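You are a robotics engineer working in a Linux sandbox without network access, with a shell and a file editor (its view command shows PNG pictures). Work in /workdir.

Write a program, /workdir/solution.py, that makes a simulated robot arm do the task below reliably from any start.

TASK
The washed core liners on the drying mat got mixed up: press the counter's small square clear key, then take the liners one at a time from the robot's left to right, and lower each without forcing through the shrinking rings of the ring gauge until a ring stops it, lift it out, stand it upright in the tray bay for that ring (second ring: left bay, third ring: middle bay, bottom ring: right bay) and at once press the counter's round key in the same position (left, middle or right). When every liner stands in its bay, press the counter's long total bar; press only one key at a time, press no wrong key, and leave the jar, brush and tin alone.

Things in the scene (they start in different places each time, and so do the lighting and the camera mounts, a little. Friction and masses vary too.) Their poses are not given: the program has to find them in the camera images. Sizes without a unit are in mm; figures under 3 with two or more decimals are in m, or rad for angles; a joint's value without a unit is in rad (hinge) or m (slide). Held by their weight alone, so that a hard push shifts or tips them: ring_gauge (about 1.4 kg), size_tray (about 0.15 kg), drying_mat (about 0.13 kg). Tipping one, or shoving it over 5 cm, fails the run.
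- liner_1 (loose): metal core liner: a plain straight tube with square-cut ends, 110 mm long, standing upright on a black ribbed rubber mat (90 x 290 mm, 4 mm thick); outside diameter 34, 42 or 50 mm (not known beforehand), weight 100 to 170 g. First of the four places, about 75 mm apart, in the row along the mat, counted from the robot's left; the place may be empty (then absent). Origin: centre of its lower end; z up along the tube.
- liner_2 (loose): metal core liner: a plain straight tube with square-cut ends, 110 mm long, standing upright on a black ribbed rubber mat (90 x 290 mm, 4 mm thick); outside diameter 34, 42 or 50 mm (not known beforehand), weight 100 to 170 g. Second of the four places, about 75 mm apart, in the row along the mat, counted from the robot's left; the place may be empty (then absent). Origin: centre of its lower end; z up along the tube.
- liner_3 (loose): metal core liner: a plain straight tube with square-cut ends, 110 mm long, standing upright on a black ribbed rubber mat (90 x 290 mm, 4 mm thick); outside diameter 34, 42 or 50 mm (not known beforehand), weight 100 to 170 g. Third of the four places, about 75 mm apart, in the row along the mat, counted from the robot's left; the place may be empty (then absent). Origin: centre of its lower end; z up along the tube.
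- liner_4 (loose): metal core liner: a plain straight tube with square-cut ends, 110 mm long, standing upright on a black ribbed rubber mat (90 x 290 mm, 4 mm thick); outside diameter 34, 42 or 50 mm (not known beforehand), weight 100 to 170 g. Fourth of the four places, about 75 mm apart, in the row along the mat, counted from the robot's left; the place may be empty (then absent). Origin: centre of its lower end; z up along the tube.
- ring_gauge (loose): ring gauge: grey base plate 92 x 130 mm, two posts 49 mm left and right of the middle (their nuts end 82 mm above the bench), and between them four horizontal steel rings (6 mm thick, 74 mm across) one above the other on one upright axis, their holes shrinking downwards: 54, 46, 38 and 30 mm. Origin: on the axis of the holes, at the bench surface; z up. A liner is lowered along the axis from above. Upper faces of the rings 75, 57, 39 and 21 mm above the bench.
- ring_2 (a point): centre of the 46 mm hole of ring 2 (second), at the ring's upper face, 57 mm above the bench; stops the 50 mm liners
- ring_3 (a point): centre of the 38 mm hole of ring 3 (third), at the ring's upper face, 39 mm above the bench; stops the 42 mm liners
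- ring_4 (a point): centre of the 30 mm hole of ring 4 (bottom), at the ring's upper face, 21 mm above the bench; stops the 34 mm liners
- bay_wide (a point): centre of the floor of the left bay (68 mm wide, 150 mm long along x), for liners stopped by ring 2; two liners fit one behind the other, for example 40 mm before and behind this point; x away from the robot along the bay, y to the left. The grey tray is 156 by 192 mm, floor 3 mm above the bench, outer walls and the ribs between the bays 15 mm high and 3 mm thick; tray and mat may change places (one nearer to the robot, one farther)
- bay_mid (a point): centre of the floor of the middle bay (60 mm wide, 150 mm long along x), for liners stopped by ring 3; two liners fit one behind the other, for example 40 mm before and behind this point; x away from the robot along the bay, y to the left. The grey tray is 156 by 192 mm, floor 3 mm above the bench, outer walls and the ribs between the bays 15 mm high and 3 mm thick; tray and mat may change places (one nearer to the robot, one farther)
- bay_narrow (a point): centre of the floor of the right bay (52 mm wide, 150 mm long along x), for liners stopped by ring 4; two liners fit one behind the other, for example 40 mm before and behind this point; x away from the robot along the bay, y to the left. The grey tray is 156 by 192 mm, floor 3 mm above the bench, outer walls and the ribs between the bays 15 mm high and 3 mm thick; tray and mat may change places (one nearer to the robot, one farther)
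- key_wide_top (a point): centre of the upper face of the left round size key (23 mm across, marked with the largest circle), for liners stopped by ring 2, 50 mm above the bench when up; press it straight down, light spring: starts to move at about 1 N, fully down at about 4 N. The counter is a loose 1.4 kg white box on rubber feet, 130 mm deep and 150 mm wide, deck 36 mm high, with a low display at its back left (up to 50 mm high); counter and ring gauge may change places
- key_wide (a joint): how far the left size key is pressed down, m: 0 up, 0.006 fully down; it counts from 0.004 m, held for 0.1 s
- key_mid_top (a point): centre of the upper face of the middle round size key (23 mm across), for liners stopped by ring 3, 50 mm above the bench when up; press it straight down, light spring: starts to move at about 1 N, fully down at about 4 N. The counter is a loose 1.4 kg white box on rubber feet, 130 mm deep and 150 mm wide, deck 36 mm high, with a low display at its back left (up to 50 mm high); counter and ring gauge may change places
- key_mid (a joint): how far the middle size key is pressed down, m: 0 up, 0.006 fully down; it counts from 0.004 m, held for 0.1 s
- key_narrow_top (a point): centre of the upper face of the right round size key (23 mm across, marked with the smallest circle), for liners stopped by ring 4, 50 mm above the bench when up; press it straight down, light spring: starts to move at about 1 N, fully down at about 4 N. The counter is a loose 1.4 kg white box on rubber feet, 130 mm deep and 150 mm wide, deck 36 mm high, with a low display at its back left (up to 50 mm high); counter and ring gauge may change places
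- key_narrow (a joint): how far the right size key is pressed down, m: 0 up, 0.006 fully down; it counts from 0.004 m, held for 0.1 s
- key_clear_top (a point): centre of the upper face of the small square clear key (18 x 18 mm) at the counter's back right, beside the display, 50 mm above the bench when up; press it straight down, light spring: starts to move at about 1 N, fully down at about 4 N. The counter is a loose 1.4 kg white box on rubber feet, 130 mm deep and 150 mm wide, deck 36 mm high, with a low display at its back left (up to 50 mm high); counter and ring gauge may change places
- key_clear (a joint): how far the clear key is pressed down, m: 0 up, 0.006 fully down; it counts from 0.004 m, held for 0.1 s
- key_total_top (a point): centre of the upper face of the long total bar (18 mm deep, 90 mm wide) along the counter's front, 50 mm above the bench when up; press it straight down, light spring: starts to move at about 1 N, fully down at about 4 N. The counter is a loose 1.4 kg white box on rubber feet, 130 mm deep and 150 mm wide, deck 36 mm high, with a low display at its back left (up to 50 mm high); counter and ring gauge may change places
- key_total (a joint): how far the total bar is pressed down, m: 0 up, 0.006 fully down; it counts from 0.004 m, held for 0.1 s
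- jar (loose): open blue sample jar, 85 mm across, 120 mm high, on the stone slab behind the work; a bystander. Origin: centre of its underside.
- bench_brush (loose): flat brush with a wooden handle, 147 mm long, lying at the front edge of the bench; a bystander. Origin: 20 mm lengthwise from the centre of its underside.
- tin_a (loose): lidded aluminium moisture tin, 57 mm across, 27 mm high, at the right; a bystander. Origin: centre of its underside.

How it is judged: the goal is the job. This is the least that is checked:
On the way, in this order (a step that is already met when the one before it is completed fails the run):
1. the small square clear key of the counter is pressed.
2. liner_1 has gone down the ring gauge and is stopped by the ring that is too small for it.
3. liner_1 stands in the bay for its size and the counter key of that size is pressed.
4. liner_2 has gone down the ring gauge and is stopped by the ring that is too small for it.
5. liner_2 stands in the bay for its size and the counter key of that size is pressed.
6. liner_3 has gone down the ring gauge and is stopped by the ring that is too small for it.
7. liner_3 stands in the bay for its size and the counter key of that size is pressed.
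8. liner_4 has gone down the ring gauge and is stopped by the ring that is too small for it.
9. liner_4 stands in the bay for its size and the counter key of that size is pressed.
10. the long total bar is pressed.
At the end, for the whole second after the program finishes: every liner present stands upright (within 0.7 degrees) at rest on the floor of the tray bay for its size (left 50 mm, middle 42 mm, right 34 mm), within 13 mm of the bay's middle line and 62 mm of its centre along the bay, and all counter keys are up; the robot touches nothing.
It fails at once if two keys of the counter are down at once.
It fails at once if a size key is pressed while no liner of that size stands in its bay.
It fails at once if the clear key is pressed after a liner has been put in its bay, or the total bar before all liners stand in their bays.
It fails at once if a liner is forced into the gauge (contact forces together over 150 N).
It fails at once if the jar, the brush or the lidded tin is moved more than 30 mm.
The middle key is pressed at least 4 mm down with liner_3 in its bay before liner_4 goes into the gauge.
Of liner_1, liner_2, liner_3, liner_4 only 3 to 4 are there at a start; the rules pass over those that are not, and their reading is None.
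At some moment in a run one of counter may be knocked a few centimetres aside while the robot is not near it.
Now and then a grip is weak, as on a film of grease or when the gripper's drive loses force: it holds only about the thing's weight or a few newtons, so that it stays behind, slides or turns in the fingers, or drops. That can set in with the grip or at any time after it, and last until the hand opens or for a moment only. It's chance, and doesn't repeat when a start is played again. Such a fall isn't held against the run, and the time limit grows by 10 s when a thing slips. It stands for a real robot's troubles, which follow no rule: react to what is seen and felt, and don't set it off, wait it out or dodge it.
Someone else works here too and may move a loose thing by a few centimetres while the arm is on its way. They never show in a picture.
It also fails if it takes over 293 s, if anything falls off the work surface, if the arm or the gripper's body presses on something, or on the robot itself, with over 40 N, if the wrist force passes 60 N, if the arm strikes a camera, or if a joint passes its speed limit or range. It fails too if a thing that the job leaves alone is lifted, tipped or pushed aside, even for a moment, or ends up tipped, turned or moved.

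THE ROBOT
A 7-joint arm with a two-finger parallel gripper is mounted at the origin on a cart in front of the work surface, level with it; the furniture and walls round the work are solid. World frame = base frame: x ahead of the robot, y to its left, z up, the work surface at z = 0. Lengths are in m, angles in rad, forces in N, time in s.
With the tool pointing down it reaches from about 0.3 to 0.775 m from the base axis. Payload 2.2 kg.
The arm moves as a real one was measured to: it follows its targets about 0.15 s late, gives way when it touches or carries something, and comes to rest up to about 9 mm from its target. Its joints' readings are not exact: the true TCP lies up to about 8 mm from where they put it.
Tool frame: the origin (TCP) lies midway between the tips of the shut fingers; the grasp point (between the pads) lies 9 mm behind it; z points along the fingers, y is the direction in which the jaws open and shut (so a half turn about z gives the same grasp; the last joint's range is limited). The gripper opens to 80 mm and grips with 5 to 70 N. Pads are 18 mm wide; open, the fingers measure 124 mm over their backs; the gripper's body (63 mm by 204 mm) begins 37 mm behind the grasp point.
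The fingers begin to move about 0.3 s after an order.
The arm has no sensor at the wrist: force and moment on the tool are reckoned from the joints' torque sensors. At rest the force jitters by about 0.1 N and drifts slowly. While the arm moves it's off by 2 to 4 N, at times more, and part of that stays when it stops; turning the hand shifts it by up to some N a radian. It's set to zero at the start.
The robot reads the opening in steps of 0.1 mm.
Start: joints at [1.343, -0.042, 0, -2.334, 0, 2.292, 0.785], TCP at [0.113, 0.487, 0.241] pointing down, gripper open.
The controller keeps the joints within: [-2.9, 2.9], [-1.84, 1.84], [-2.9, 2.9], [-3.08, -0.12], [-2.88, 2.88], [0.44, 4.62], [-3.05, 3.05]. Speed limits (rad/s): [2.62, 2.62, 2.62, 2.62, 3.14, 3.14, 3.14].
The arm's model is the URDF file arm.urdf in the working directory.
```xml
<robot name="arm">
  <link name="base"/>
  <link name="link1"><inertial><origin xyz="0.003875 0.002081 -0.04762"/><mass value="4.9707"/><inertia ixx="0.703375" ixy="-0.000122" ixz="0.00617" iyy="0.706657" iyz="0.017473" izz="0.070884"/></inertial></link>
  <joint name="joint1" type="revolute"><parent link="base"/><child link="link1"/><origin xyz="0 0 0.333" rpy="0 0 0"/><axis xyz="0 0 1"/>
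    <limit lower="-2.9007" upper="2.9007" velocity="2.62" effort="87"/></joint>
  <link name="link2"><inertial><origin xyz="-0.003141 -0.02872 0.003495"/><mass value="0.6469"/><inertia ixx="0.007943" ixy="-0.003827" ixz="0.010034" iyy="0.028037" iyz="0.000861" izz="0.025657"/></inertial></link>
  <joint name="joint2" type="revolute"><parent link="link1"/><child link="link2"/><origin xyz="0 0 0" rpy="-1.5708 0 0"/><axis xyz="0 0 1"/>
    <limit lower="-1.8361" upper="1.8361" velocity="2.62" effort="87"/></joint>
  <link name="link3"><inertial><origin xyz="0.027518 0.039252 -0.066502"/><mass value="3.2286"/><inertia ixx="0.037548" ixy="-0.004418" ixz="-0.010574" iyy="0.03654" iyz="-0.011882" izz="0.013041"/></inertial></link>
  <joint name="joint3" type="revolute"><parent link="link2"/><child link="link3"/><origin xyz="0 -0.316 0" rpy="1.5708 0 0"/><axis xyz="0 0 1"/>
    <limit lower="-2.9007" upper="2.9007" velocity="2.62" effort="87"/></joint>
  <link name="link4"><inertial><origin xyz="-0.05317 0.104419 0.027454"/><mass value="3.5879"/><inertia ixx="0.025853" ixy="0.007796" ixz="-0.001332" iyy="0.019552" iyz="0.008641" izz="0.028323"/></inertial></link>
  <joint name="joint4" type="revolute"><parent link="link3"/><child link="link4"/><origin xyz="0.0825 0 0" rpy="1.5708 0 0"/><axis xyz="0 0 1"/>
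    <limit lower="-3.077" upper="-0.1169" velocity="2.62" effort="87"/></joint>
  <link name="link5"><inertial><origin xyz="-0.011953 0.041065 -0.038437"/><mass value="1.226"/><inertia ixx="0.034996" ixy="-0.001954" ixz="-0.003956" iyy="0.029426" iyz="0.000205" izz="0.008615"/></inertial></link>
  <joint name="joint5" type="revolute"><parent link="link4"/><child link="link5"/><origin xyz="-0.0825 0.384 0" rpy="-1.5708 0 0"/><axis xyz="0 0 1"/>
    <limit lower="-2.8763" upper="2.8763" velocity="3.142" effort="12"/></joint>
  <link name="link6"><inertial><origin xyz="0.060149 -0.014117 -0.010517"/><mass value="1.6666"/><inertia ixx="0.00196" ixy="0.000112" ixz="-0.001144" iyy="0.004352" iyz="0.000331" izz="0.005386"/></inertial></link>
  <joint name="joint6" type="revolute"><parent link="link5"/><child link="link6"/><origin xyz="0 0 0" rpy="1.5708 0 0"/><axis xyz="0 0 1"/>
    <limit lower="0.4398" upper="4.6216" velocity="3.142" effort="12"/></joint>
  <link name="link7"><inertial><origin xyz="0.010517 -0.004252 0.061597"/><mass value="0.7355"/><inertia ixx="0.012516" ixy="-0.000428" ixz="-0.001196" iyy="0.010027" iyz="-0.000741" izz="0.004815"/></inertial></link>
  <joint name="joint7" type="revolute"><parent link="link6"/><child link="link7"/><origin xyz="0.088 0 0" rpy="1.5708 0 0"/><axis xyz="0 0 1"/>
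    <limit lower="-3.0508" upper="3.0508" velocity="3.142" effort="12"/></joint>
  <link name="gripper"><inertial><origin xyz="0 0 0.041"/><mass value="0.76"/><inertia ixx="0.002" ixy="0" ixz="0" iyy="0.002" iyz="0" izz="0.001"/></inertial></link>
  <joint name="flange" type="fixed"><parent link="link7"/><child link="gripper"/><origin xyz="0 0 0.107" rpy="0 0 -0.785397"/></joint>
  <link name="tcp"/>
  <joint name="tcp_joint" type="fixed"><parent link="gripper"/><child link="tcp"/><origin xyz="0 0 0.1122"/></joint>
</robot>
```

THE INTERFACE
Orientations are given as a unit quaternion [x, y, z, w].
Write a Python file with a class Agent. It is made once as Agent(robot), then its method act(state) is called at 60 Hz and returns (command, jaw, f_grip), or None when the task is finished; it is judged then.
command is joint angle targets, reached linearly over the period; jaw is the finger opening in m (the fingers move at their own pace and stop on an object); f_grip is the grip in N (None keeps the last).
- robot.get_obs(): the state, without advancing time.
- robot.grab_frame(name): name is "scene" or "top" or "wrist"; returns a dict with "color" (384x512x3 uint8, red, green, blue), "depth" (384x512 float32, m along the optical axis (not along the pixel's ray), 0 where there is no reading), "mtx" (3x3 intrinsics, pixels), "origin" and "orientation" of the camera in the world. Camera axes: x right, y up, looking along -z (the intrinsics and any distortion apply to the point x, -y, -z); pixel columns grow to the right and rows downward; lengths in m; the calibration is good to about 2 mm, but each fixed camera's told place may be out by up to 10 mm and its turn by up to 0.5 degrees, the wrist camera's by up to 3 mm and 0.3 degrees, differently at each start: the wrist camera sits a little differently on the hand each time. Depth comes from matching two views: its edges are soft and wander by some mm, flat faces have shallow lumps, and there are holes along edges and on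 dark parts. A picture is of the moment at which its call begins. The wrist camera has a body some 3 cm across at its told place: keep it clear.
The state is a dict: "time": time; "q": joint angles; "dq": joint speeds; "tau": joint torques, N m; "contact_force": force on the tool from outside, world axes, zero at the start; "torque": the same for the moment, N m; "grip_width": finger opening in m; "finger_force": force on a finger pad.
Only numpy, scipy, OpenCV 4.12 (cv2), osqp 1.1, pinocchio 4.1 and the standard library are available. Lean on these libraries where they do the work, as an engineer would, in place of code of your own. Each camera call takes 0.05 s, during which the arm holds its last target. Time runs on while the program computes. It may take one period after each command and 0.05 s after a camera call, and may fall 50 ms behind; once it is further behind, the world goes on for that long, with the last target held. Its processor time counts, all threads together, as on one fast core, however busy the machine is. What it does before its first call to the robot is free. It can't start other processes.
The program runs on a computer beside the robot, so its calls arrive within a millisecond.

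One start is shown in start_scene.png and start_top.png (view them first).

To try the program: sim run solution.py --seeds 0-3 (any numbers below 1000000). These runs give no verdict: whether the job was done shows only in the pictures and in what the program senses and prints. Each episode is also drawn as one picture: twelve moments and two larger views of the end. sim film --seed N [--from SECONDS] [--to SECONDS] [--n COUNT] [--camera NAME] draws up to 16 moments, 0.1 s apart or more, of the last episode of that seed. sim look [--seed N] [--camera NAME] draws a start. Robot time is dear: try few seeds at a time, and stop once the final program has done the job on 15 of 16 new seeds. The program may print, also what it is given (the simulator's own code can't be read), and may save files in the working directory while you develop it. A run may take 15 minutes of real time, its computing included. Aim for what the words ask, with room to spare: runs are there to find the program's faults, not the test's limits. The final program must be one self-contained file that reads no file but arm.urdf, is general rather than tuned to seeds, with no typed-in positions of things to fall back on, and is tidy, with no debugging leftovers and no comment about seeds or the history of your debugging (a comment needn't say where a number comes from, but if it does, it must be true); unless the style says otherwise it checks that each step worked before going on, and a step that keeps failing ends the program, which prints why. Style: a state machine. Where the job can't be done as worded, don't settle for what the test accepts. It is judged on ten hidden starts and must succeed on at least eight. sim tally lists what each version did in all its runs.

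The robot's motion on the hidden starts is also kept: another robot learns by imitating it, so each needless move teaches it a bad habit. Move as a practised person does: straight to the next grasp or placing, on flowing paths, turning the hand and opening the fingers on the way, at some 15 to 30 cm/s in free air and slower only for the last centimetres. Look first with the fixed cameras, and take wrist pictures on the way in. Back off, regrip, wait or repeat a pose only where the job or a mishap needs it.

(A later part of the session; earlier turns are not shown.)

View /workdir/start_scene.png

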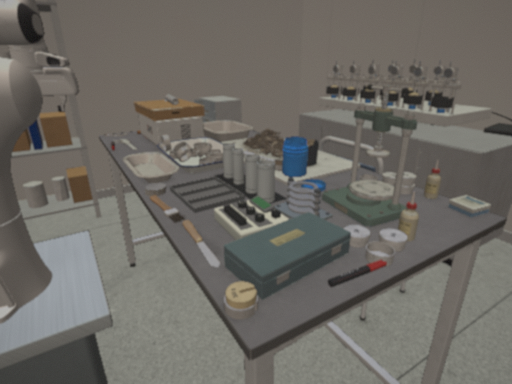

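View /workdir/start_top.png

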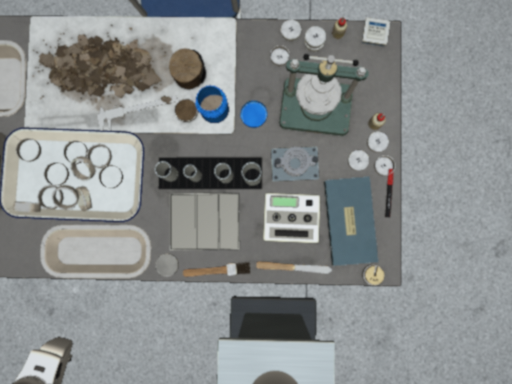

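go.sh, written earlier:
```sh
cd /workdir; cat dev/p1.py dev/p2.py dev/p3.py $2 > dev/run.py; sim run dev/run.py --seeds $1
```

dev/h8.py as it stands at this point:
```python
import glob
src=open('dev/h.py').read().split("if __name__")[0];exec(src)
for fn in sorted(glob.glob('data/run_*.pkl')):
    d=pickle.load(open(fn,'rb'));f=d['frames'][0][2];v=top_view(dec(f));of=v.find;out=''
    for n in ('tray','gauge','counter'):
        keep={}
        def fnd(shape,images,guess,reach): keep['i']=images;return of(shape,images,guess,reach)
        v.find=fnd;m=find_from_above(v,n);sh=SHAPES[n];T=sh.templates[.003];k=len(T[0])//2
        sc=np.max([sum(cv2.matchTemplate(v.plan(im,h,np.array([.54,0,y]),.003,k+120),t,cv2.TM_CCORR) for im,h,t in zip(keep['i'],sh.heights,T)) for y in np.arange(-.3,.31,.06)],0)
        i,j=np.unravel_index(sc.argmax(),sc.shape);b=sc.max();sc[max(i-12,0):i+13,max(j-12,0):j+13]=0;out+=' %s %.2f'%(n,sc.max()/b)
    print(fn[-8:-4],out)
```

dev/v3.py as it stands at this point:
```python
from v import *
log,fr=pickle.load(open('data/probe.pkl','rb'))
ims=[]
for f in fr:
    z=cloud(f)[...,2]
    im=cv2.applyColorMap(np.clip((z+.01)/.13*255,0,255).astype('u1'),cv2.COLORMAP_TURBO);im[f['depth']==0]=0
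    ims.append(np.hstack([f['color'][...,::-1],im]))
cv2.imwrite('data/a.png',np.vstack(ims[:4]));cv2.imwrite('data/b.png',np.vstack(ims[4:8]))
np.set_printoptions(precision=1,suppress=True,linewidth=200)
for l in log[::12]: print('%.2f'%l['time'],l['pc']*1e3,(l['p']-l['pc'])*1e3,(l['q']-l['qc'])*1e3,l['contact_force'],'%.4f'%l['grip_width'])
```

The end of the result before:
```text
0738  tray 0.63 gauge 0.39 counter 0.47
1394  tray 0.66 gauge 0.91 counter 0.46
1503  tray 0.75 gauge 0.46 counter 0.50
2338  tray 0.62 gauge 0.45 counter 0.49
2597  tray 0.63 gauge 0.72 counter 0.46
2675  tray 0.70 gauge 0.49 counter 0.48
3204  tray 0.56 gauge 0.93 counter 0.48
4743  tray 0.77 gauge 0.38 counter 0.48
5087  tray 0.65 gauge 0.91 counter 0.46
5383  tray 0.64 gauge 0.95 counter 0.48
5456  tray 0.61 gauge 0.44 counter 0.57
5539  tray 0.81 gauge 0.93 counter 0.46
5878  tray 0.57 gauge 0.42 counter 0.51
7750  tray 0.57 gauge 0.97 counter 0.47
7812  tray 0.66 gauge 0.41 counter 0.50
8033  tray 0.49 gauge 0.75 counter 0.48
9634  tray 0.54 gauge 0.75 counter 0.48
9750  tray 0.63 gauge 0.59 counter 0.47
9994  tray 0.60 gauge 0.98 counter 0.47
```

```bash
cd /workdir; sed -i "s/out+=' %s %.2f'%(n,sc.max()\/b)/i,j=np.unravel_index(sc.argmax(),sc.shape);out+=' %s %.2f (%.2f %.2f)'%(n,sc.max()\/b,.54+(j-120)*.003,(i-120)*.003)/" dev/h8.py; python dev/h8.py
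```

```text
0738  tray 0.63 (0.50 0.20) gauge 0.39 (0.81 -0.18) counter 0.47 (0.62 -0.00)
1394  tray 0.66 (0.55 0.21) gauge 0.91 (0.62 -0.07) counter 0.46 (0.51 -0.02)
1503  tray 0.75 (0.41 0.20) gauge 0.46 (0.47 0.01) counter 0.50 (0.67 -0.03)
2338  tray 0.62 (0.65 0.19) gauge 0.45 (0.65 0.01) counter 0.49 (0.52 -0.03)
2597  tray 0.63 (0.65 0.19) gauge 0.72 (0.61 -0.07) counter 0.46 (0.48 0.01)
2675  tray 0.70 (0.50 0.20) gauge 0.49 (0.74 0.25) counter 0.48 (0.65 0.01)
3204  tray 0.56 (0.50 0.19) gauge 0.93 (0.65 -0.02) counter 0.48 (0.51 -0.02)
4743  tray 0.77 (0.59 0.21) gauge 0.38 (0.49 0.01) counter 0.48 (0.64 0.01)
5087  tray 0.65 (0.42 0.20) gauge 0.91 (0.60 -0.07) counter 0.46 (0.52 -0.02)
5383  tray 0.64 (0.57 0.20) gauge 0.95 (0.63 -0.06) counter 0.48 (0.49 0.01)
5456  tray 0.61 (0.48 0.19) gauge 0.44 (0.74 0.24) counter 0.57 (0.66 -0.04)
5539  tray 0.81 (0.43 0.20) gauge 0.93 (0.62 -0.08) counter 0.46 (0.48 0.01)
5878  tray 0.57 (0.59 0.21) gauge 0.42 (0.73 0.27) counter 0.51 (0.52 -0.03)
7750  tray 0.57 (0.56 0.20) gauge 0.97 (0.63 -0.02) counter 0.47 (0.47 0.01)
7812  tray 0.66 (0.49 0.19) gauge 0.41 (0.84 0.10) counter 0.50 (0.67 -0.05)
8033  tray 0.49 (0.58 0.19) gauge 0.75 (0.47 -0.01) counter 0.48 (0.66 -0.02)
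9634  tray 0.54 (0.50 0.19) gauge 0.75 (0.76 0.23) counter 0.48 (0.68 -0.02)
9750  tray 0.63 (0.56 0.21) gauge 0.59 (0.73 0.25) counter 0.47 (0.63 0.01)
9994  tray 0.60 (0.57 0.19) gauge 0.98 (0.62 -0.07) counter 0.47 (0.47 0.02)
```

```bash
cd /workdir; cat dev/p1.py dev/p2.py > solution.py; sh dev/go.sh 6 dev/inj.py | cut -c1-220 & sleep 1; sim run dev/run.py --seeds 19-21 | cut -c1-220; wait
```

```text
seed 19: ran (79.93 s, 1.73 s of it while the program computed)
  peaks (forces smoothed over 0.04 s; joint_speed as a share of its limit): {'wrist_N': 8.64, 'joint_speed': 0.53}; upsets: ['counter knocked at 9.1 s']
  printed:
    inject ['place', 1, 0.6996759002692119]
      4.67 pressed the clear key
     11.35 a ring stopped the liner at 39 mm: mid
    12.82 ff 0.0 at [0.553 0.164 0.159] place
     13.08 place: the liner has left the fingers
    14.55 look_round
    16.57 rescue
    23.12 ff 40.0 at [0.628 0.31  0.036] rescue
    30.97 look_round
     38.42 it stands in the mid bay, 2 mm from the middle line
     40.95 pressed the mid key
     47.37 a ring stopped the liner at 21 mm: narrow
     50.62 it stands in the narrow bay, 0 mm from the middle line
     53.13 pressed the narrow key
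     58.83 a ring stopped the liner at 39 mm: mid
     62.60 it stands in the mid bay, 1 mm from the middle line
     65.02 pressed the mid key
     69.53 a ring stopped the liner at 57 mm: wide
     73.42 it stands in the wide bay, 0 mm from the middle line
     75.93 pressed the wide key
     77.83 pressed the total key
     78.17 finished; counted mid, narrow, mid, wide
    data/run_3734.pkl
seed 20: ran (88.93 s, 2.24 s of it while the program computed)
  peaks (forces smoothed over 0.04 s; joint_speed as a share of its limit): {'wrist_N': 14.1, 'joint_speed': 0.44}; upsets: ['ring_gauge was moved 26 mm at 2.2 s']
  printed:
    inject ['gauge', 1, 0.7856375347191726]
      4.27 pressed the clear key
    8.45 ff 8.1 at [0.512 0.179 0.215] gauge
      8.82 gauge: the liner has left the fingers
    9.83 look_round
    10.43 rescue
    15.28 ff 40.0 at [0.557 0.055 0.026] rescue
    22.87 look_round
    24.10 rescue
    36.18 look_round
    42.42 ff 12.8 at [0.503 0.185 0.215] gauge
    42.48 ff 70.0 at [0.512 0.168 0.214] gauge
     44.88 a ring stopped the liner at 39 mm: mid
     47.92 it stands in the mid bay, 0 mm from the middle line
     50.33 pressed the mid key
     56.55 a ring stopped the liner at 21 mm: narrow
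     60.05 it stands in the narrow bay, 1 mm from the middle line
     62.57 pressed the narrow key
     68.08 a ring stopped the liner at 39 mm: mid
     71.20 it stands in the mid bay, 1 mm from the middle line
     73.92 pressed the mid key
     78.47 a ring stopped the liner at 58 mm: wide
     82.13 it stands in the wide bay, 0 mm from the middle line
     84.82 pressed the wide key
     86.72 pressed the total key
     87.05 finished; counted mid, narrow, mid, wide
    data/run_6851.pkl
seed 21: ran (82.03 s, 3.12 s of it while the program computed)
  peaks (forces smoothed over 0.04 s; joint_speed as a share of its limit): {'wrist_N': 14.78, 'joint_speed': 0.45}; upsets: ['counter knocked at 37.8 s']
  printed:
    inject ['place', 3, 0.9073044098604088]
      4.33 pressed the clear key
    7.40 ff 28.7 at [0.615 0.326 0.082] grip
     11.28 a ring stopped the liner at 39 mm: mid
     15.12 it stands in the mid bay, 0 mm from the middle line
     17.63 pressed the mid key
    20.17 ff 40.0 at [0.624 0.243 0.082] grip
     23.95 a ring stopped the liner at 21 mm: narrow
     27.88 it stands in the narrow bay, 1 mm from the middle line
     30.40 pressed the narrow key
     36.07 a ring stopped the liner at 39 mm: mid
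    37.67 ff 7.4 at [0.527 0.165 0.16 ] place
     38.00 place: the liner has left the fingers
    39.48 look_round
    40.50 rescue
    48.11 ff 40.0 at [0.51  0.2   0.039] rescue
    55.81 look_round
    60.69 ff 30.0 at [0.617 0.174 0.083] grip
     60.71 grip: the grip is fading
    60.86 ff 70.3 at [0.617 0.174 0.085] put_back
     63.38 it stands in the mid bay, 1 mm from the middle line
     66.12 pressed the mid key
    68.58 ff 29.5 at [0.605 0.1   0.083] grip
     71.17 a ring stopped the liner at 57 mm: wide
     75.46 it stands in the wide bay, 0 mm from the middle line
     78.01 pressed the wide key
     79.91 pressed the total key
     80.24 finished; counted mid, narrow, mid, wide
    data/run_0194.pkl
seed 19 drawn, picture: /workdir/pics/film_38_19.png
seed 20 drawn, picture: /workdir/pics/film_38_20.png
seed 21 drawn, picture: /workdir/pics/film_38_21.png
3 run
seed 6: ran (102.71 s, 7.08 s of it while the program computed)
  peaks (forces smoothed over 0.04 s; joint_speed as a share of its limit): {'wrist_N': 10.56, 'joint_speed': 0.53}; upsets: ['counter knocked at 8.9 s']
  printed:
    inject ['place', 2, 0.5769517881103503]
      4.75 pressed the clear key
     11.32 a ring stopped the liner at 39 mm: mid
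     14.47 it stands in the mid bay, 0 mm from the middle line
     17.03 pressed the mid key
    19.92 ff 29.9 at [0.623 0.16  0.156] gauge
    20.03 ff 70.2 at [0.624 0.16  0.174] gauge
     22.77 a ring stopped the liner at 39 mm: mid
    24.08 ff 0.0 at [0.425 0.148 0.152] place
     24.37 place: the liner has left the fingers
    25.80 look_round
    26.78 rescue
    34.67 ff 40.0 at [0.448 0.24  0.031] rescue
    37.52 ff 30.0 at [0.59  0.234 0.26 ] rescue
    37.63 ff 70.1 at [0.608 0.229 0.259] rescue
    42.00 look_round
    44.43 rescue
    60.09 look_round
    62.52 rescue
    76.55 look_round
     84.52 it stands in the mid bay, 0 mm from the middle line
     87.40 pressed the mid key
     92.30 a ring stopped the liner at 57 mm: wide
     96.02 it stands in the wide bay, 0 mm from the middle line
     98.70 pressed the wide key
    100.60 pressed the total key
    100.93 finished; counted mid, mid, wide
    data/run_1503.pkl
seed 6 drawn, picture: /workdir/pics/film_35_6.png
1 run
```

```bash
cd /workdir; md5sum solution.py; sim run solution.py --seeds 100-107 > data/f1.txt; grep -v -E "printed|drawn" data/f1.txt | sed -E 's/^ +[0-9.]+ pressed the (\w+) key/[\1]/; s/^ +[0-9.]+ a ring stopped the liner at ([0-9]+) mm.*/ring\1/; s/^ +[0-9.]+ it stands in the (\w+) bay, ([0-9]+) mm.*/\1+\2/' | awk '/^(\[|ring|mid|narrow|wide)/{printf "%s ",$0; next}{print}'
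```

```text
3db899d045ed9ded8bc18bdbe47e190f  solution.py
seed 100: ran (43.6 s, 0.08 s of it while the program computed)
  peaks (forces smoothed over 0.04 s; joint_speed as a share of its limit): {'wrist_N': 13.2, 'joint_speed': 0.35}; upsets: ['counter knocked at 20.1 s']
[clear] ring21 narrow+0 [narrow] ring39 mid+0 [mid] ring57 wide+1 [wide] [total]      42.30 finished; counted narrow, mid, wide
seed 101: ran (56.64 s, 0.11 s of it while the program computed)
  peaks (forces smoothed over 0.04 s; joint_speed as a share of its limit): {'wrist_N': 10.35, 'joint_speed': 0.54}; upsets: ['counter knocked at 33.7 s']
[clear]       7.91 grip: the grip is fading
ring39 mid+1 [mid] ring21 narrow+0 [narrow] ring39 mid+1 [mid] ring57 wide+0 [wide] [total]      55.34 finished; counted mid, narrow, mid, wide
seed 102: ran (44.47 s)
  peaks (forces smoothed over 0.04 s; joint_speed as a share of its limit): {'wrist_N': 9.66, 'joint_speed': 0.36}; upsets: ['ring_gauge was moved 26 mm at 2.0 s']
[clear] ring38 mid+1 [mid] ring21 narrow+0 [narrow] ring38 mid+0 [mid] [total]      43.17 finished; counted mid, narrow, mid
seed 103: ran (77.21 s, 0.89 s of it while the program computed)
  peaks (forces smoothed over 0.04 s; joint_speed as a share of its limit): {'wrist_N': 13.83, 'joint_speed': 0.58}; upsets: ['ring_gauge was moved 18 mm at 2.3 s', 'counter knocked at 36.8 s']
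[clear] ring39 mid+0 [mid]      19.65 grip: the grip is fading
ring21 narrow+0 [narrow] ring39 mid+1 [mid]      44.33 pick: the liner is gone from its place
ring57 wide+0 [wide] [total]      75.91 finished; counted mid, narrow, mid, wide
seed 104: ran (56.18 s, 0.1 s of it while the program computed)
  peaks (forces smoothed over 0.04 s; joint_speed as a share of its limit): {'wrist_N': 15.32, 'joint_speed': 0.39}; upsets: ['counter knocked at 31.1 s']
[clear] ring39 mid+0 [mid] ring21 narrow+1 [narrow] ring39 mid+0 [mid] ring57 wide+0 [wide] [total]      54.88 finished; counted mid, narrow, mid, wide
seed 105: ran (55.33 s, 0.1 s of it while the program computed)
  peaks (forces smoothed over 0.04 s; joint_speed as a share of its limit): {'wrist_N': 10.58, 'joint_speed': 0.51}; upsets: ['ring_gauge was moved 29 mm at 2.3 s', 'counter knocked at 49.4 s']
[clear] ring39 mid+0 [mid] ring21 narrow+0 [narrow] ring39 mid+1 [mid] ring57 wide+1 [wide] [total]      54.03 finished; counted mid, narrow, mid, wide
seed 106: ran (43.07 s, 0.15 s of it while the program computed)
  peaks (forces smoothed over 0.04 s; joint_speed as a share of its limit): {'wrist_N': 7.73, 'joint_speed': 0.39}
[clear] ring38 mid+0 [mid] ring38 mid+0 [mid] ring56 wide+1 [wide] [total]      41.77 finished; counted mid, mid, wide
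seed 107: ran (44.98 s, 0.1 s of it while the program computed)
  peaks (forces smoothed over 0.04 s; joint_speed as a share of its limit): {'wrist_N': 13.51, 'joint_speed': 0.34}; upsets: ['counter knocked at 19.7 s']
[clear]       7.32 grip: the grip is fading
ring40 mid+1 [mid] ring22 narrow+0 [narrow] ring58 wide+0 [wide] [total]      43.68 finished; counted mid, narrow, wide
8 run
```

```bash
cd /workdir; grep -A22 "^seed 103: ran" data/f1.txt; sim film --seed 103 --from 36 --to 45 --n 16 --camera scene; sim film --seed 103 --from 37 --to 44.5 --n 16 --camera wrist; ls -t pics | head -3
```

```text
seed 103: ran (77.21 s, 0.89 s of it while the program computed)
  peaks (forces smoothed over 0.04 s; joint_speed as a share of its limit): {'wrist_N': 13.83, 'joint_speed': 0.58}; upsets: ['ring_gauge was moved 18 mm at 2.3 s', 'counter knocked at 36.8 s']
  printed:
      4.28 pressed the clear key
     11.12 a ring stopped the liner at 39 mm: mid
     14.43 it stands in the mid bay, 0 mm from the middle line
     17.00 pressed the mid key
     19.65 grip: the grip is fading
     26.05 a ring stopped the liner at 21 mm: narrow
     29.20 it stands in the narrow bay, 0 mm from the middle line
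     31.72 pressed the narrow key
     37.48 a ring stopped the liner at 39 mm: mid
     40.68 it stands in the mid bay, 1 mm from the middle line
     43.58 pressed the mid key
     44.33 pick: the liner is gone from its place
     67.26 a ring stopped the liner at 57 mm: wide
     71.12 it stands in the wide bay, 0 mm from the middle line
     73.67 pressed the wide key
     75.58 pressed the total key
     75.91 finished; counted mid, narrow, mid, wide
seed 104: ran (56.18 s, 0.1 s of it while the program computed)
  peaks (forces smoothed over 0.04 s; joint_speed as a share of its limit): {'wrist_N': 15.32, 'joint_speed': 0.39}; upsets: ['counter knocked at 31.1 s']
  printed:
picture: /workdir/pics/part_1_103.png
picture: /workdir/pics/part_2_103.png
part_2_103.png
part_1_103.png
film_46_107.png
```

View /workdir/pics/part_1_103.png

View /workdir/pics/part_2_103.png

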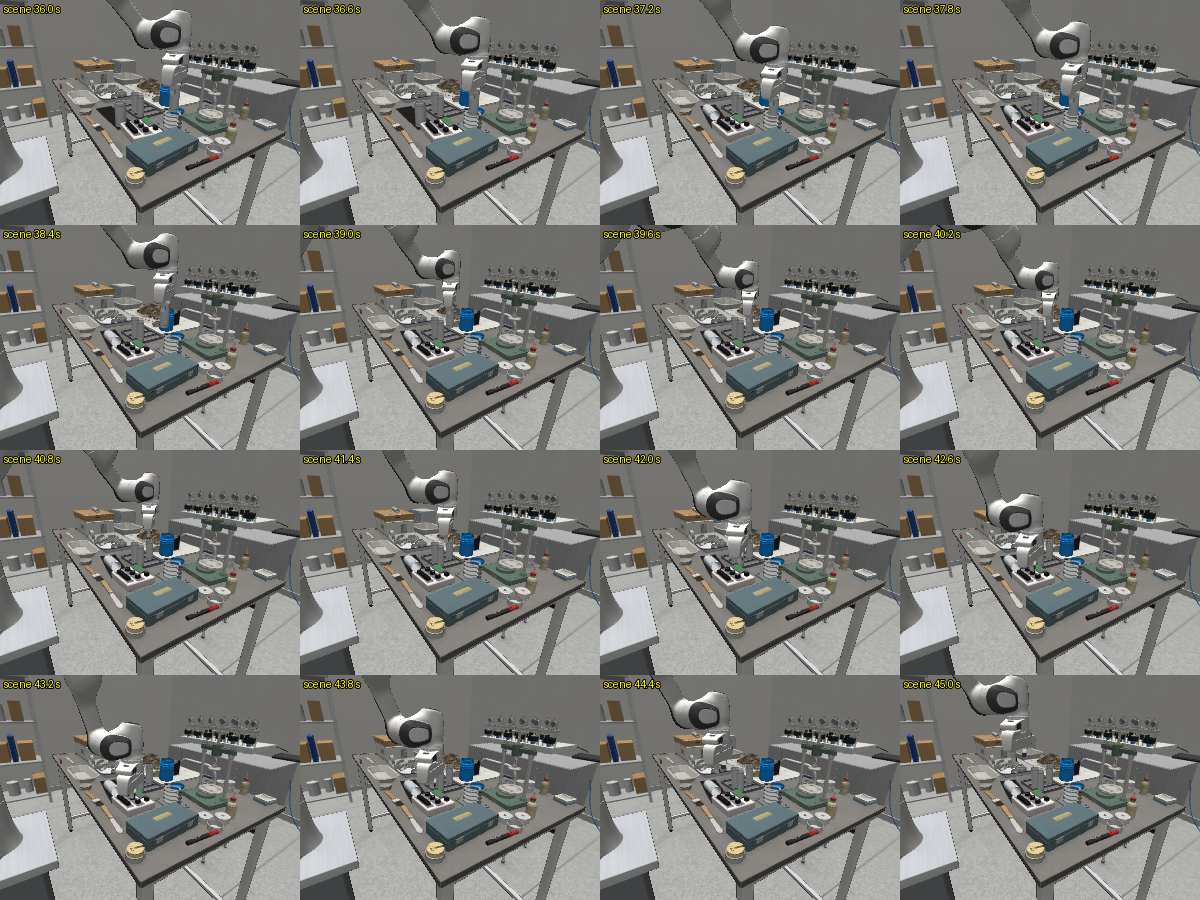

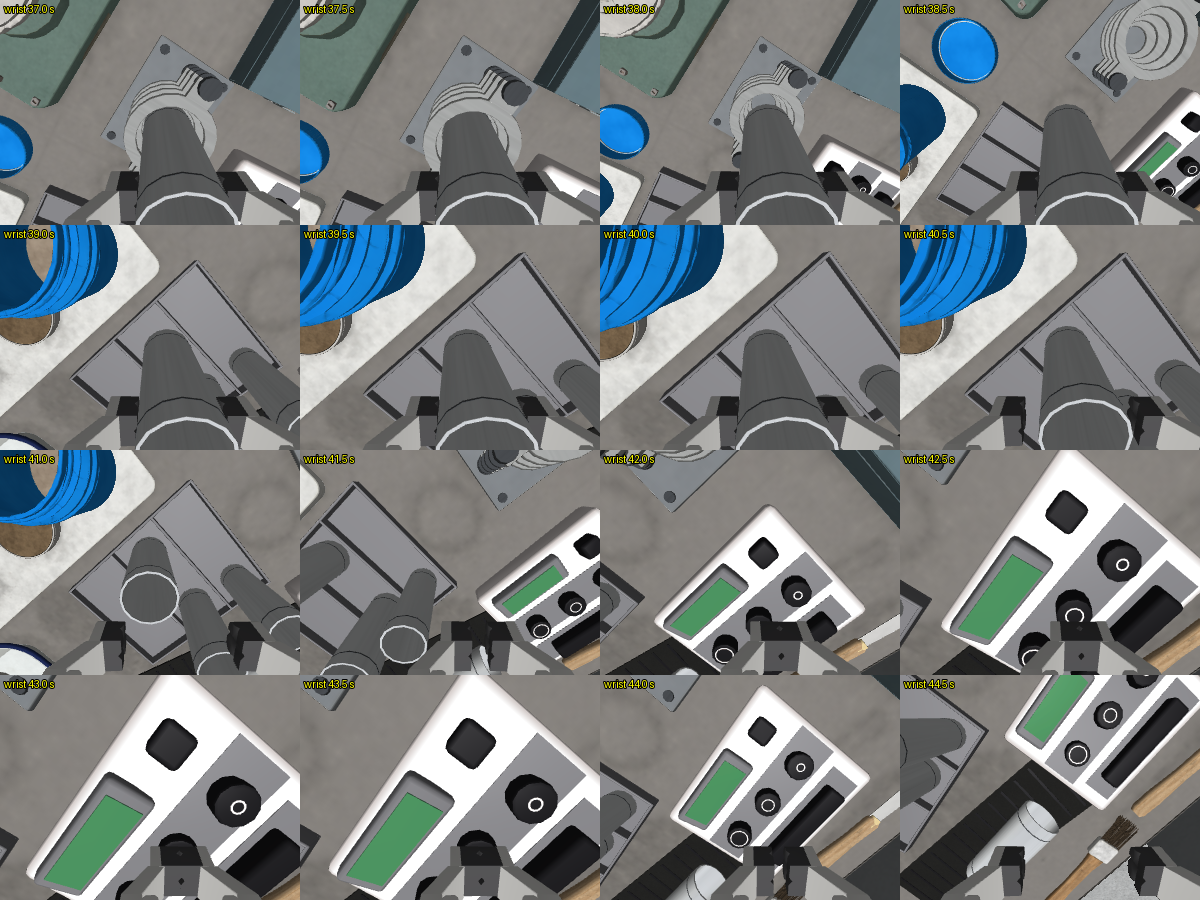

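```bash
cd /workdir; sim run solution.py --seeds 108-115 > data/f2.txt; grep -v -E "printed|drawn" data/f2.txt | sed -E 's/^ +[0-9.]+ pressed the (\w+) key/[\1]/; s/^ +[0-9.]+ a ring stopped the liner at ([0-9]+) mm.*/ring\1/; s/^ +[0-9.]+ it stands in the (\w+) bay, ([0-9]+) mm.*/\1+\2/' | awk '/^(\[|ring|mid|narrow|wide)/{printf "%s ",$0; next}{print}'; python - <<'E'
import cv2,numpy as np,glob
def f(k):
    im=cv2.imread(sorted(glob.glob(f'pics/film_*_{k}.png'))[-1])[750:1030,700:1100].copy();cv2.putText(im,str(k),(4,20),0,.7,(0,255,255),2);return im
cv2.imwrite('data/b.png',np.vstack([np.hstack([f(k) for k in range(r,r+4)]) for r in range(100,116,4)]))
E
md5sum solution.py; sim tally | tail -20
```

View /workdir/data/b.png

```text
seed 108: ran (43.02 s, 0.05 s of it while the program computed)
  peaks (forces smoothed over 0.04 s; joint_speed as a share of its limit): {'wrist_N': 13.51, 'joint_speed': 0.37}; upsets: ['ring_gauge was moved 27 mm at 2.3 s', 'counter knocked at 37.0 s']
[clear] ring39 mid+0 [mid] ring39 mid+1 [mid] ring57 wide+1 [wide] [total]      41.72 finished; counted mid, mid, wide
seed 109: ran (45.96 s, 0.14 s of it while the program computed)
  peaks (forces smoothed over 0.04 s; joint_speed as a share of its limit): {'wrist_N': 13.44, 'joint_speed': 0.39}
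[clear] ring21 narrow+1 [narrow]      19.41 grip: the grip is fading
ring39 mid+0 [mid] ring58 wide+0 [wide] [total]      44.66 finished; counted narrow, mid, wide
seed 110: ran (43.32 s, 0.12 s of it while the program computed)
  peaks (forces smoothed over 0.04 s; joint_speed as a share of its limit): {'wrist_N': 13.0, 'joint_speed': 0.38}
[clear] ring39 mid+0 [mid] ring39 mid+0 [mid] ring57 wide+0 [wide] [total]      42.02 finished; counted mid, mid, wide
seed 111: ran (44.77 s, 0.08 s of it while the program computed)
  peaks (forces smoothed over 0.04 s; joint_speed as a share of its limit): {'wrist_N': 9.83, 'joint_speed': 0.38}; upsets: ['counter knocked at 25.5 s']
[clear] ring39 mid+0 [mid] ring21 narrow+0 [narrow] ring39 mid+1 [mid] [total]      43.47 finished; counted mid, narrow, mid
seed 112: ran (43.64 s, 0.11 s of it while the program computed)
  peaks (forces smoothed over 0.04 s; joint_speed as a share of its limit): {'wrist_N': 12.92, 'joint_speed': 0.35}; upsets: ['counter knocked at 34.5 s']
[clear] ring39 mid+0 [mid] ring39 mid+0 [mid] ring57 wide+0 [wide] [total]      42.34 finished; counted mid, mid, wide
seed 113: ran (45.78 s, 0.08 s of it while the program computed)
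  peaks (forces smoothed over 0.04 s; joint_speed as a share of its limit): {'wrist_N': 9.75, 'joint_speed': 0.37}
[clear] ring38 mid+0 [mid] ring21 narrow+0 [narrow] ring39 mid+0 [mid] [total]      44.48 finished; counted mid, narrow, mid
seed 114: ran (45.03 s, 0.1 s of it while the program computed)
  peaks (forces smoothed over 0.04 s; joint_speed as a share of its limit): {'wrist_N': 10.18, 'joint_speed': 0.39}
[clear] ring39 mid+0 [mid] ring21 narrow+1 [narrow] ring39 mid+0 [mid] [total]      43.73 finished; counted mid, narrow, mid
seed 115: ran (58.19 s, 0.11 s of it while the program computed)
  peaks (forces smoothed over 0.04 s; joint_speed as a share of its limit): {'wrist_N': 14.95, 'joint_speed': 0.42}; upsets: ['counter knocked at 9.5 s']
[clear] ring40 mid+1 [mid]      19.77 grip: the grip is fading
ring22 narrow+0 [narrow] ring40 mid+0 [mid] ring57 wide+0 [wide] [total]      56.89 finished; counted mid, narrow, mid, wide
8 run
3db899d045ed9ded8bc18bdbe47e190f  solution.py
version 1, dev/cap.py: 8 runs, on seeds 0-7; peak wrist force 0 N, highest fall 0 mm, largest shift of a thing to be left alone 0 mm
version 2, dev/probe.py: 1 runs, on seeds 0; peak wrist force 2 N, highest fall 0 mm, largest shift of a thing to be left alone 0 mm
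version 3, dev/run.py: 1 runs, on seeds 0; peak wrist force 13 N, highest fall 0 mm, largest shift of a thing to be left alone 0 mm
version 4, dev/run.py: 3 runs, on seeds 0-2; peak wrist force 13 N, highest fall 0 mm, largest shift of a thing to be left alone 0 mm
version 5, dev/run.py: 3 runs, on seeds 0-2; peak wrist force 16 N, highest fall 0 mm, largest shift of a thing to be left alone 0 mm
version 6, dev/run.py: 4 runs, on seeds 3-6; peak wrist force 10 N, highest fall 89 mm, largest shift of a thing to be left alone 5 mm
version 7, dev/run.py: 6 runs, on seeds 5-10; peak wrist force 22 N, highest fall 523 mm, largest shift of a thing to be left alone 7 mm
version 8, dev/run.py: 8 runs, on seeds 11-18; peak wrist force 14 N, highest fall 38 mm, largest shift of a thing to be left alone 0 mm
version 9, dev/run.py: 4 runs, on seeds 6,19-21; peak wrist force 15 N, highest fall 87 mm, largest shift of a thing to be left alone 9 mm
version 10, solution.py as it stands: 16 runs, on seeds 100-115; peak wrist force 15 N, highest fall 2 mm, largest shift of a thing to be left alone 36 mm
```

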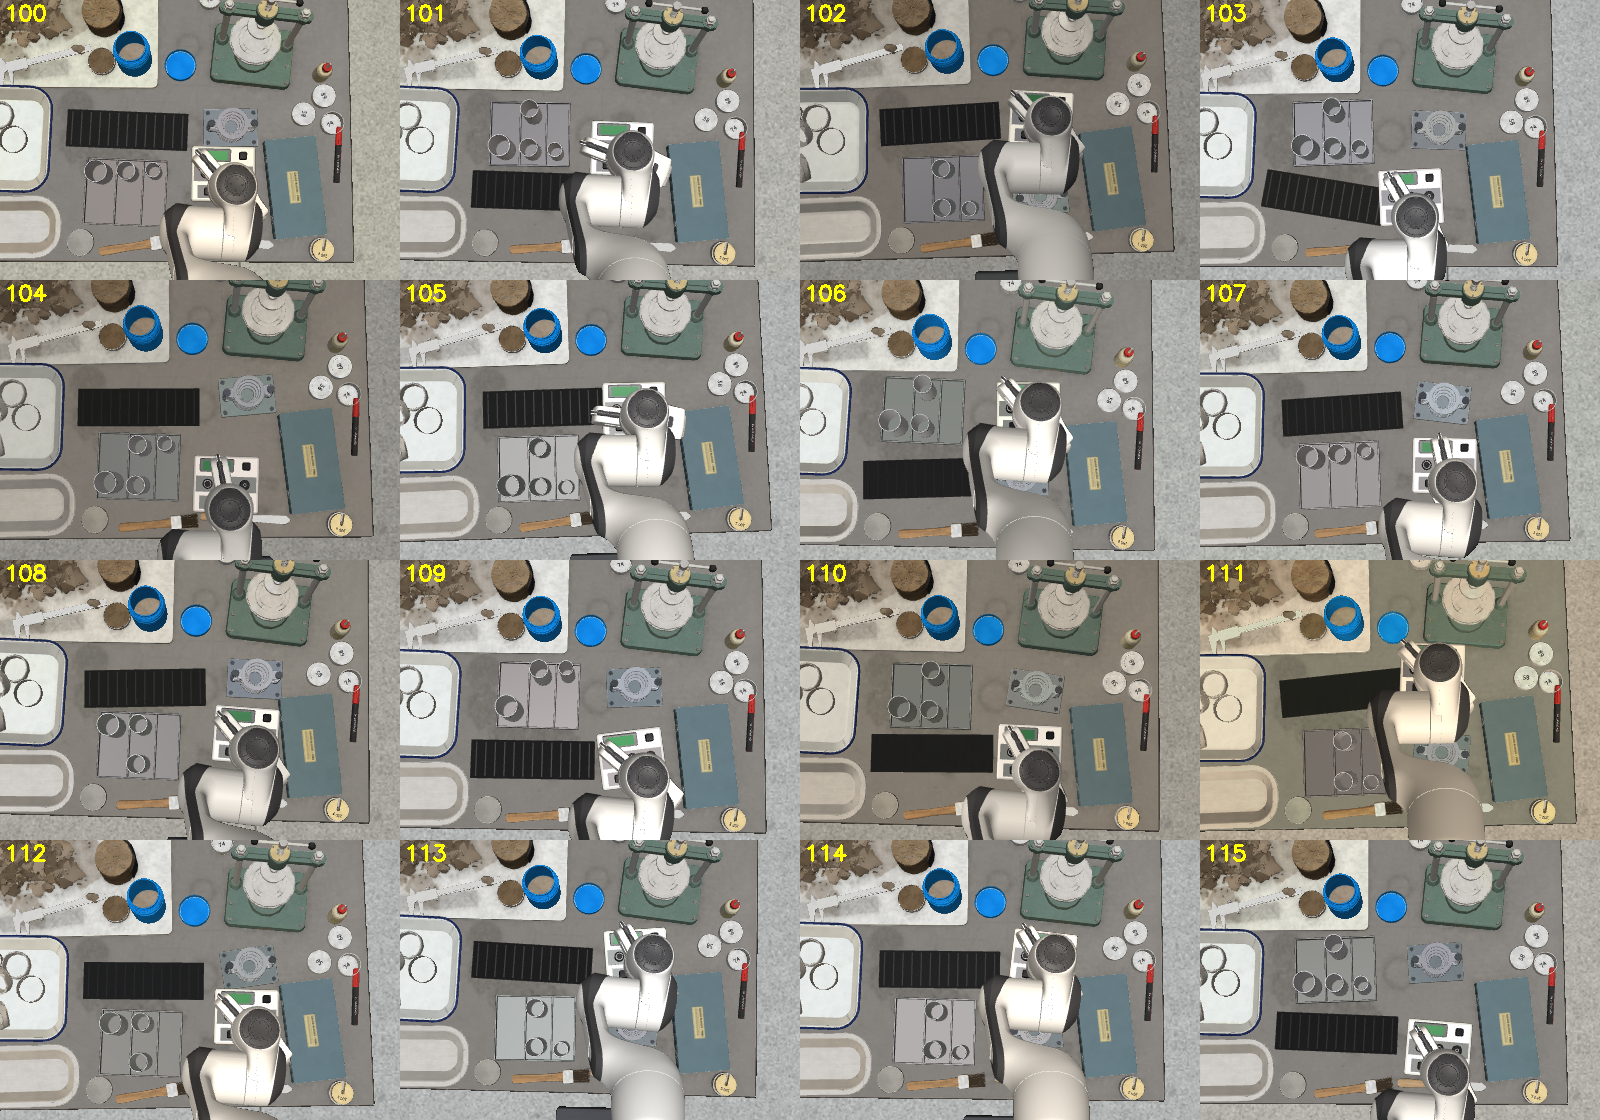

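```bash
cd /workdir; for s in $(seq 100 115); do T=$(cat data/f1.txt data/f2.txt | grep "^seed $s: ran" | sed -E 's/.*ran \(([0-9.]+) s.*/\1/'); sim film --seed $s --from 0 --to $T --n 2 --camera top; done > data/parts.txt; python - <<'E'
import cv2,numpy as np
ims=[]
for l in open('data/parts.txt'):
    im=cv2.imread(l.split()[-1]);h,w=im.shape[:2];a,b=im[:,:w//2],im[:,w//2:]
    ga,gb=[cv2.cvtColor(x,6) for x in (a,b)];o=np.dstack([gb,gb,ga]);o=cv2.resize(o[int(h*.15):int(h*.8),int(w*.11):int(w*.41)],(440,358));cv2.putText(o,l.split('_')[-1][:3],(4,20),0,.7,(0,255,255),2);ims.append(o)
print(im.shape);cv2.imwrite('data/b.png',np.vstack([np.hstack(ims[i:i+4]) for i in range(0,16,4)]))
E
sim film --seed 103 --from 36.5 --to 37.4 --n 4 --camera top
```

View /workdir/data/b.png

```text
(450, 1200, 3)
picture: /workdir/pics/part_19_103.png
```

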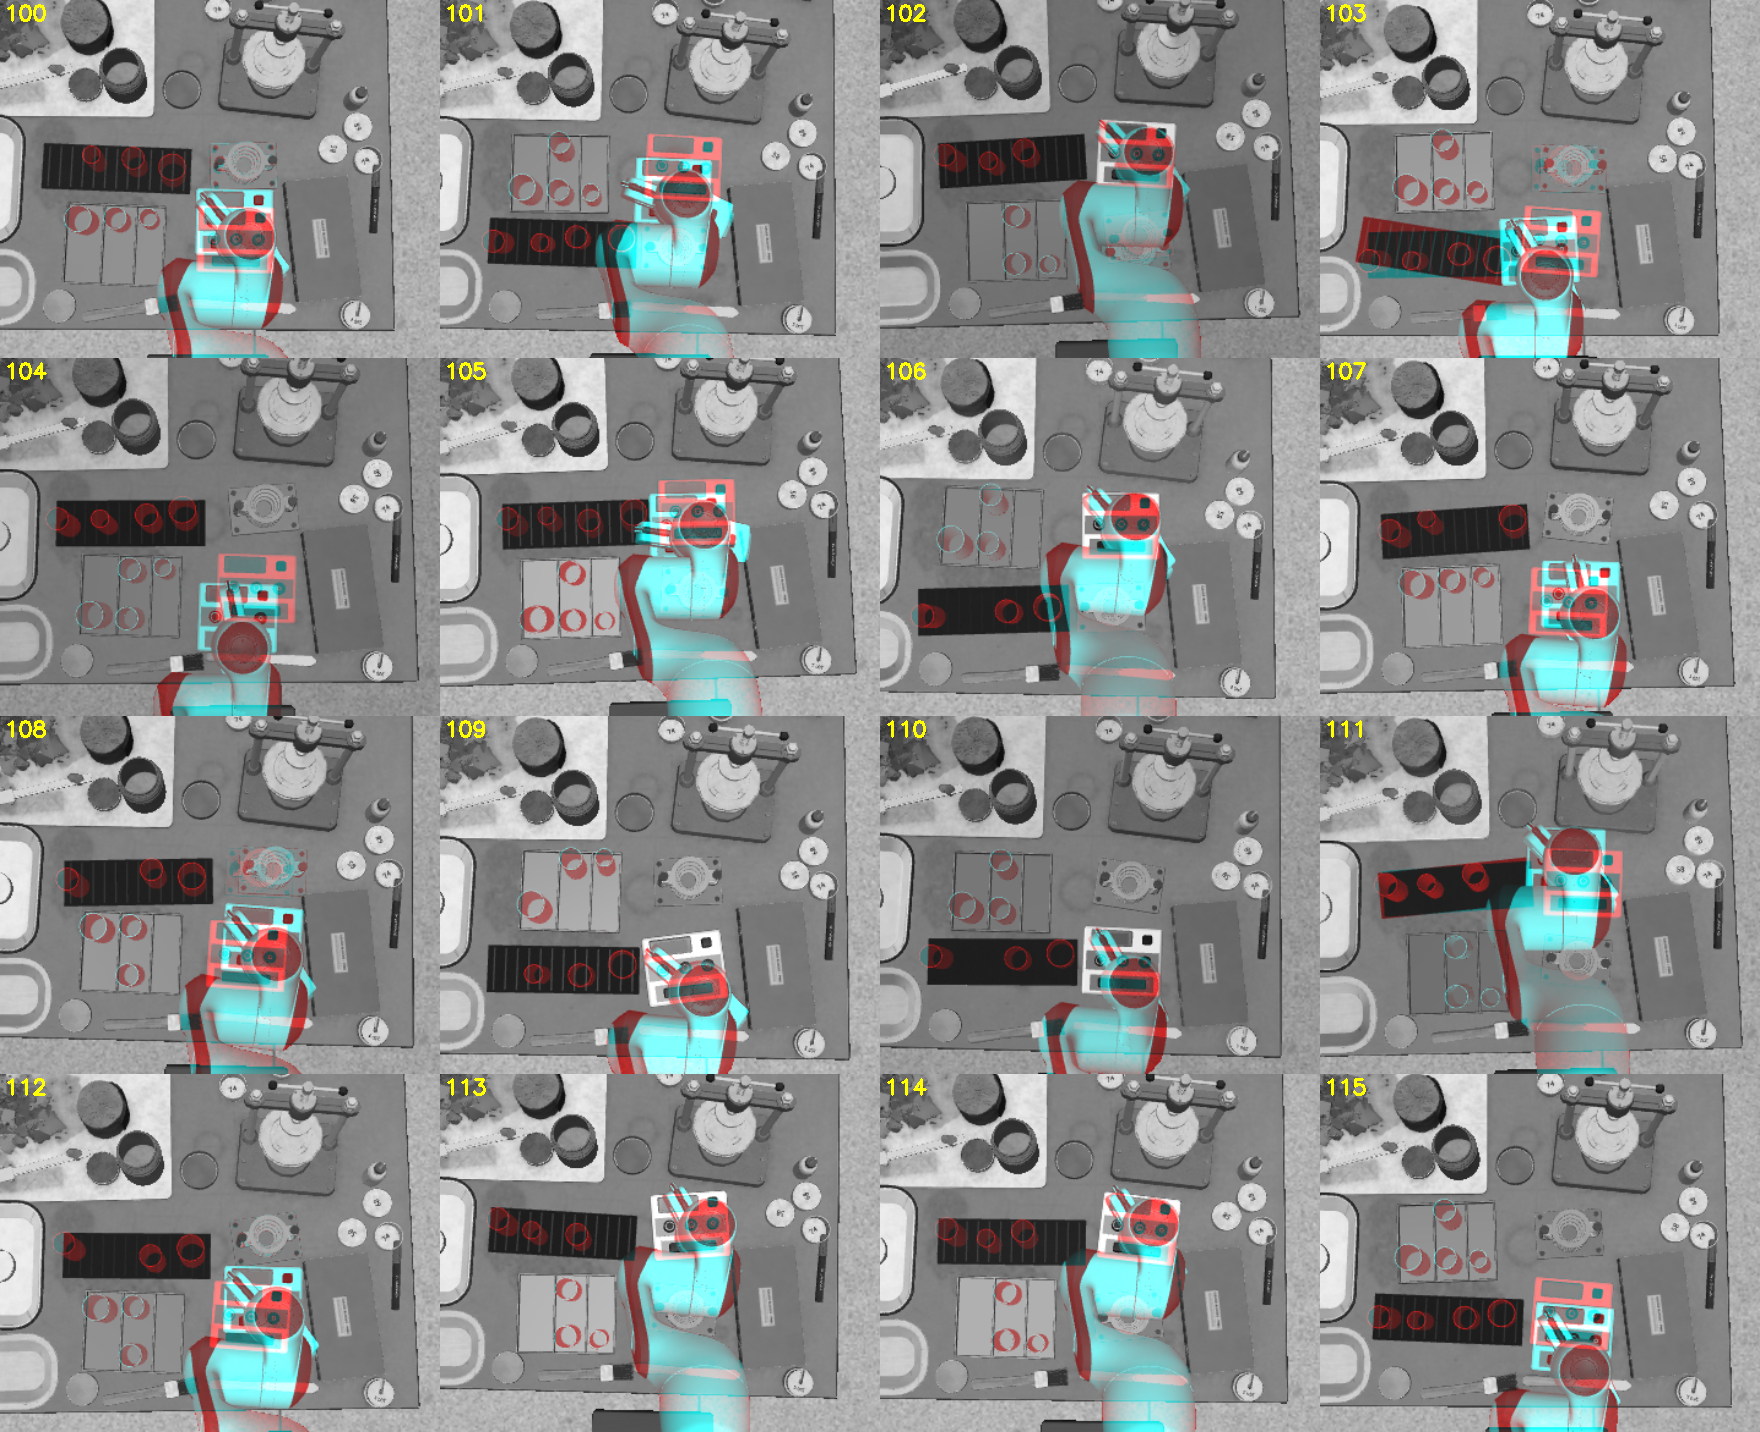

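View /workdir/pics/part_19_103.png

```bash
cd /workdir; grep -n -i -E "seed|debug|dbg|open\(|pickle" solution.py; grep -n "#" solution.py | cut -c1-130 | head -60; rm -rf data/*.pkl __pycache__
```

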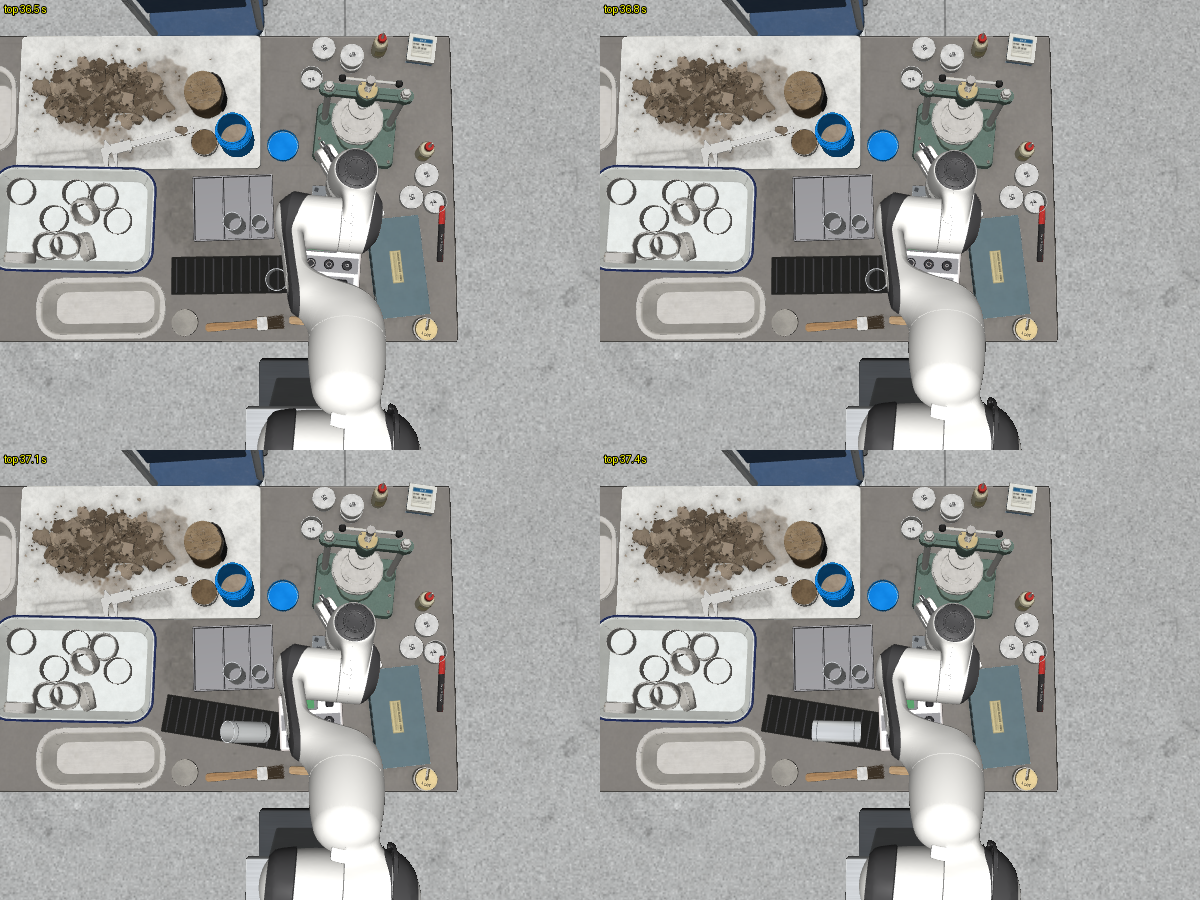

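```text
26:# The things
33:# Key centres in the counter's own axes
42:    ring: float     # height of the ring that stops it
43:    bay: float      # middle line of its bay, to the left of the tray's centre
49:# The hand
51:PAD = 0.009         # the grasp point lies this far behind the TCP
52:BITE = 0.032        # the TCP reaches this far below a liner's upper end
54:CRUISE, LIFT, NEAR, CREEP = 0.28, 0.16, 0.10, 0.03      # speeds, m/s
116:# --------------------------------------------------------------------------- motion
121:    # How the arm answers its targets: springs and dampers at the joints and at the flange,
122:    # dry friction and a steady torque bias per joint, and a delay.
129:    DELAY = 5       # periods before a target takes effect
138:        # Kalman state: seven joint offsets, the wrist camera's turn (3) and a height bias.
141:        self.applied = np.zeros(11)     # follows the errors gently, for the servo
245:        # At rest only part of the friction is offset, or the joint would hunt.
323:# --------------------------------------------------------------------------- seeing
388:    agreement: float    # of the part that is in sight, -1 to 1
389:    coverage: float     # share of the outline in sight
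390:    sharpness: float    # how well the weaker of x and y is pinned down
408:        self.scenery = None     # the points that are neither hand nor held liner
409:        self.liners = []        # the liners on record that it shows standing
509:    sightings: int = 0      # by the wrist camera
510:    standing: bool = True   # False while it is in the hand, fallen or lost
511:    home: np.ndarray = None     # where it stood on the mat
512:    size: Size = None       # known once a ring has stopped it
637:    points, normals = points[beside], normals[beside]       # the counter's rounded edges look like tubes
641:    # One radius beneath the surface, a tube's points all fall on its axis.
747:# --------------------------------------------------------------------------- the job
749:OVERVIEW = 0.26      # a height from which the wrist camera sees much, and a liner can be turned over
750:USUAL_YAW = -1.0     # jaws across the row of liners, camera on the right
752:RELEASE = 0.014     # the fingers open this much wider than a liner among its neighbours
753:TIGHT = 0.008       # and this much wider than a fallen one
782:    flip: bool      # whether its lower end is to become the upper one
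783:    angle: float    # between the fingers and its axis
784:    roll: float     # of the hand about its axis
785:    side: int       # which of the hand's two half turns
786:    along: float    # from the end that is to be the upper one
787:    shy: float      # how far the pads stop short of its axis
916:        self.where = {}                 # planar poses of counter, gauge, tray and mat
917:        self.rough = set(SHAPES)        # those of them that only the top camera has seen
918:        self.top_errors = []            # how far off the top camera has turned out to be
919:        self.clutter = np.zeros((0, 3))     # points on everything else on the bench
921:        self.liner = None               # the one being worked on
922:        self.fallen = None              # its Tube and the points round it, when it has fallen
923:        self.held = None                # a Tube in tool axes
925:        self.support = None             # the pose it was lifted from, while it can still be put back
926:        self.visits = Counter()         # of each state, since the last liner was counted
929:    # ---- the control period
942:        # A picture freezes the target, so the target is led by half of that pause.
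1004:    # ---- looking
1131:    # ---- planning
1182:    # ---- moving
1311:    # ---- states
1382:        return "grip"       # the fingers start late, just as the hand arrives
1514:        if self.obs["grip_width"] < 2 * liner.radius - 0.004:       # shut fingers might be in its mouth
```

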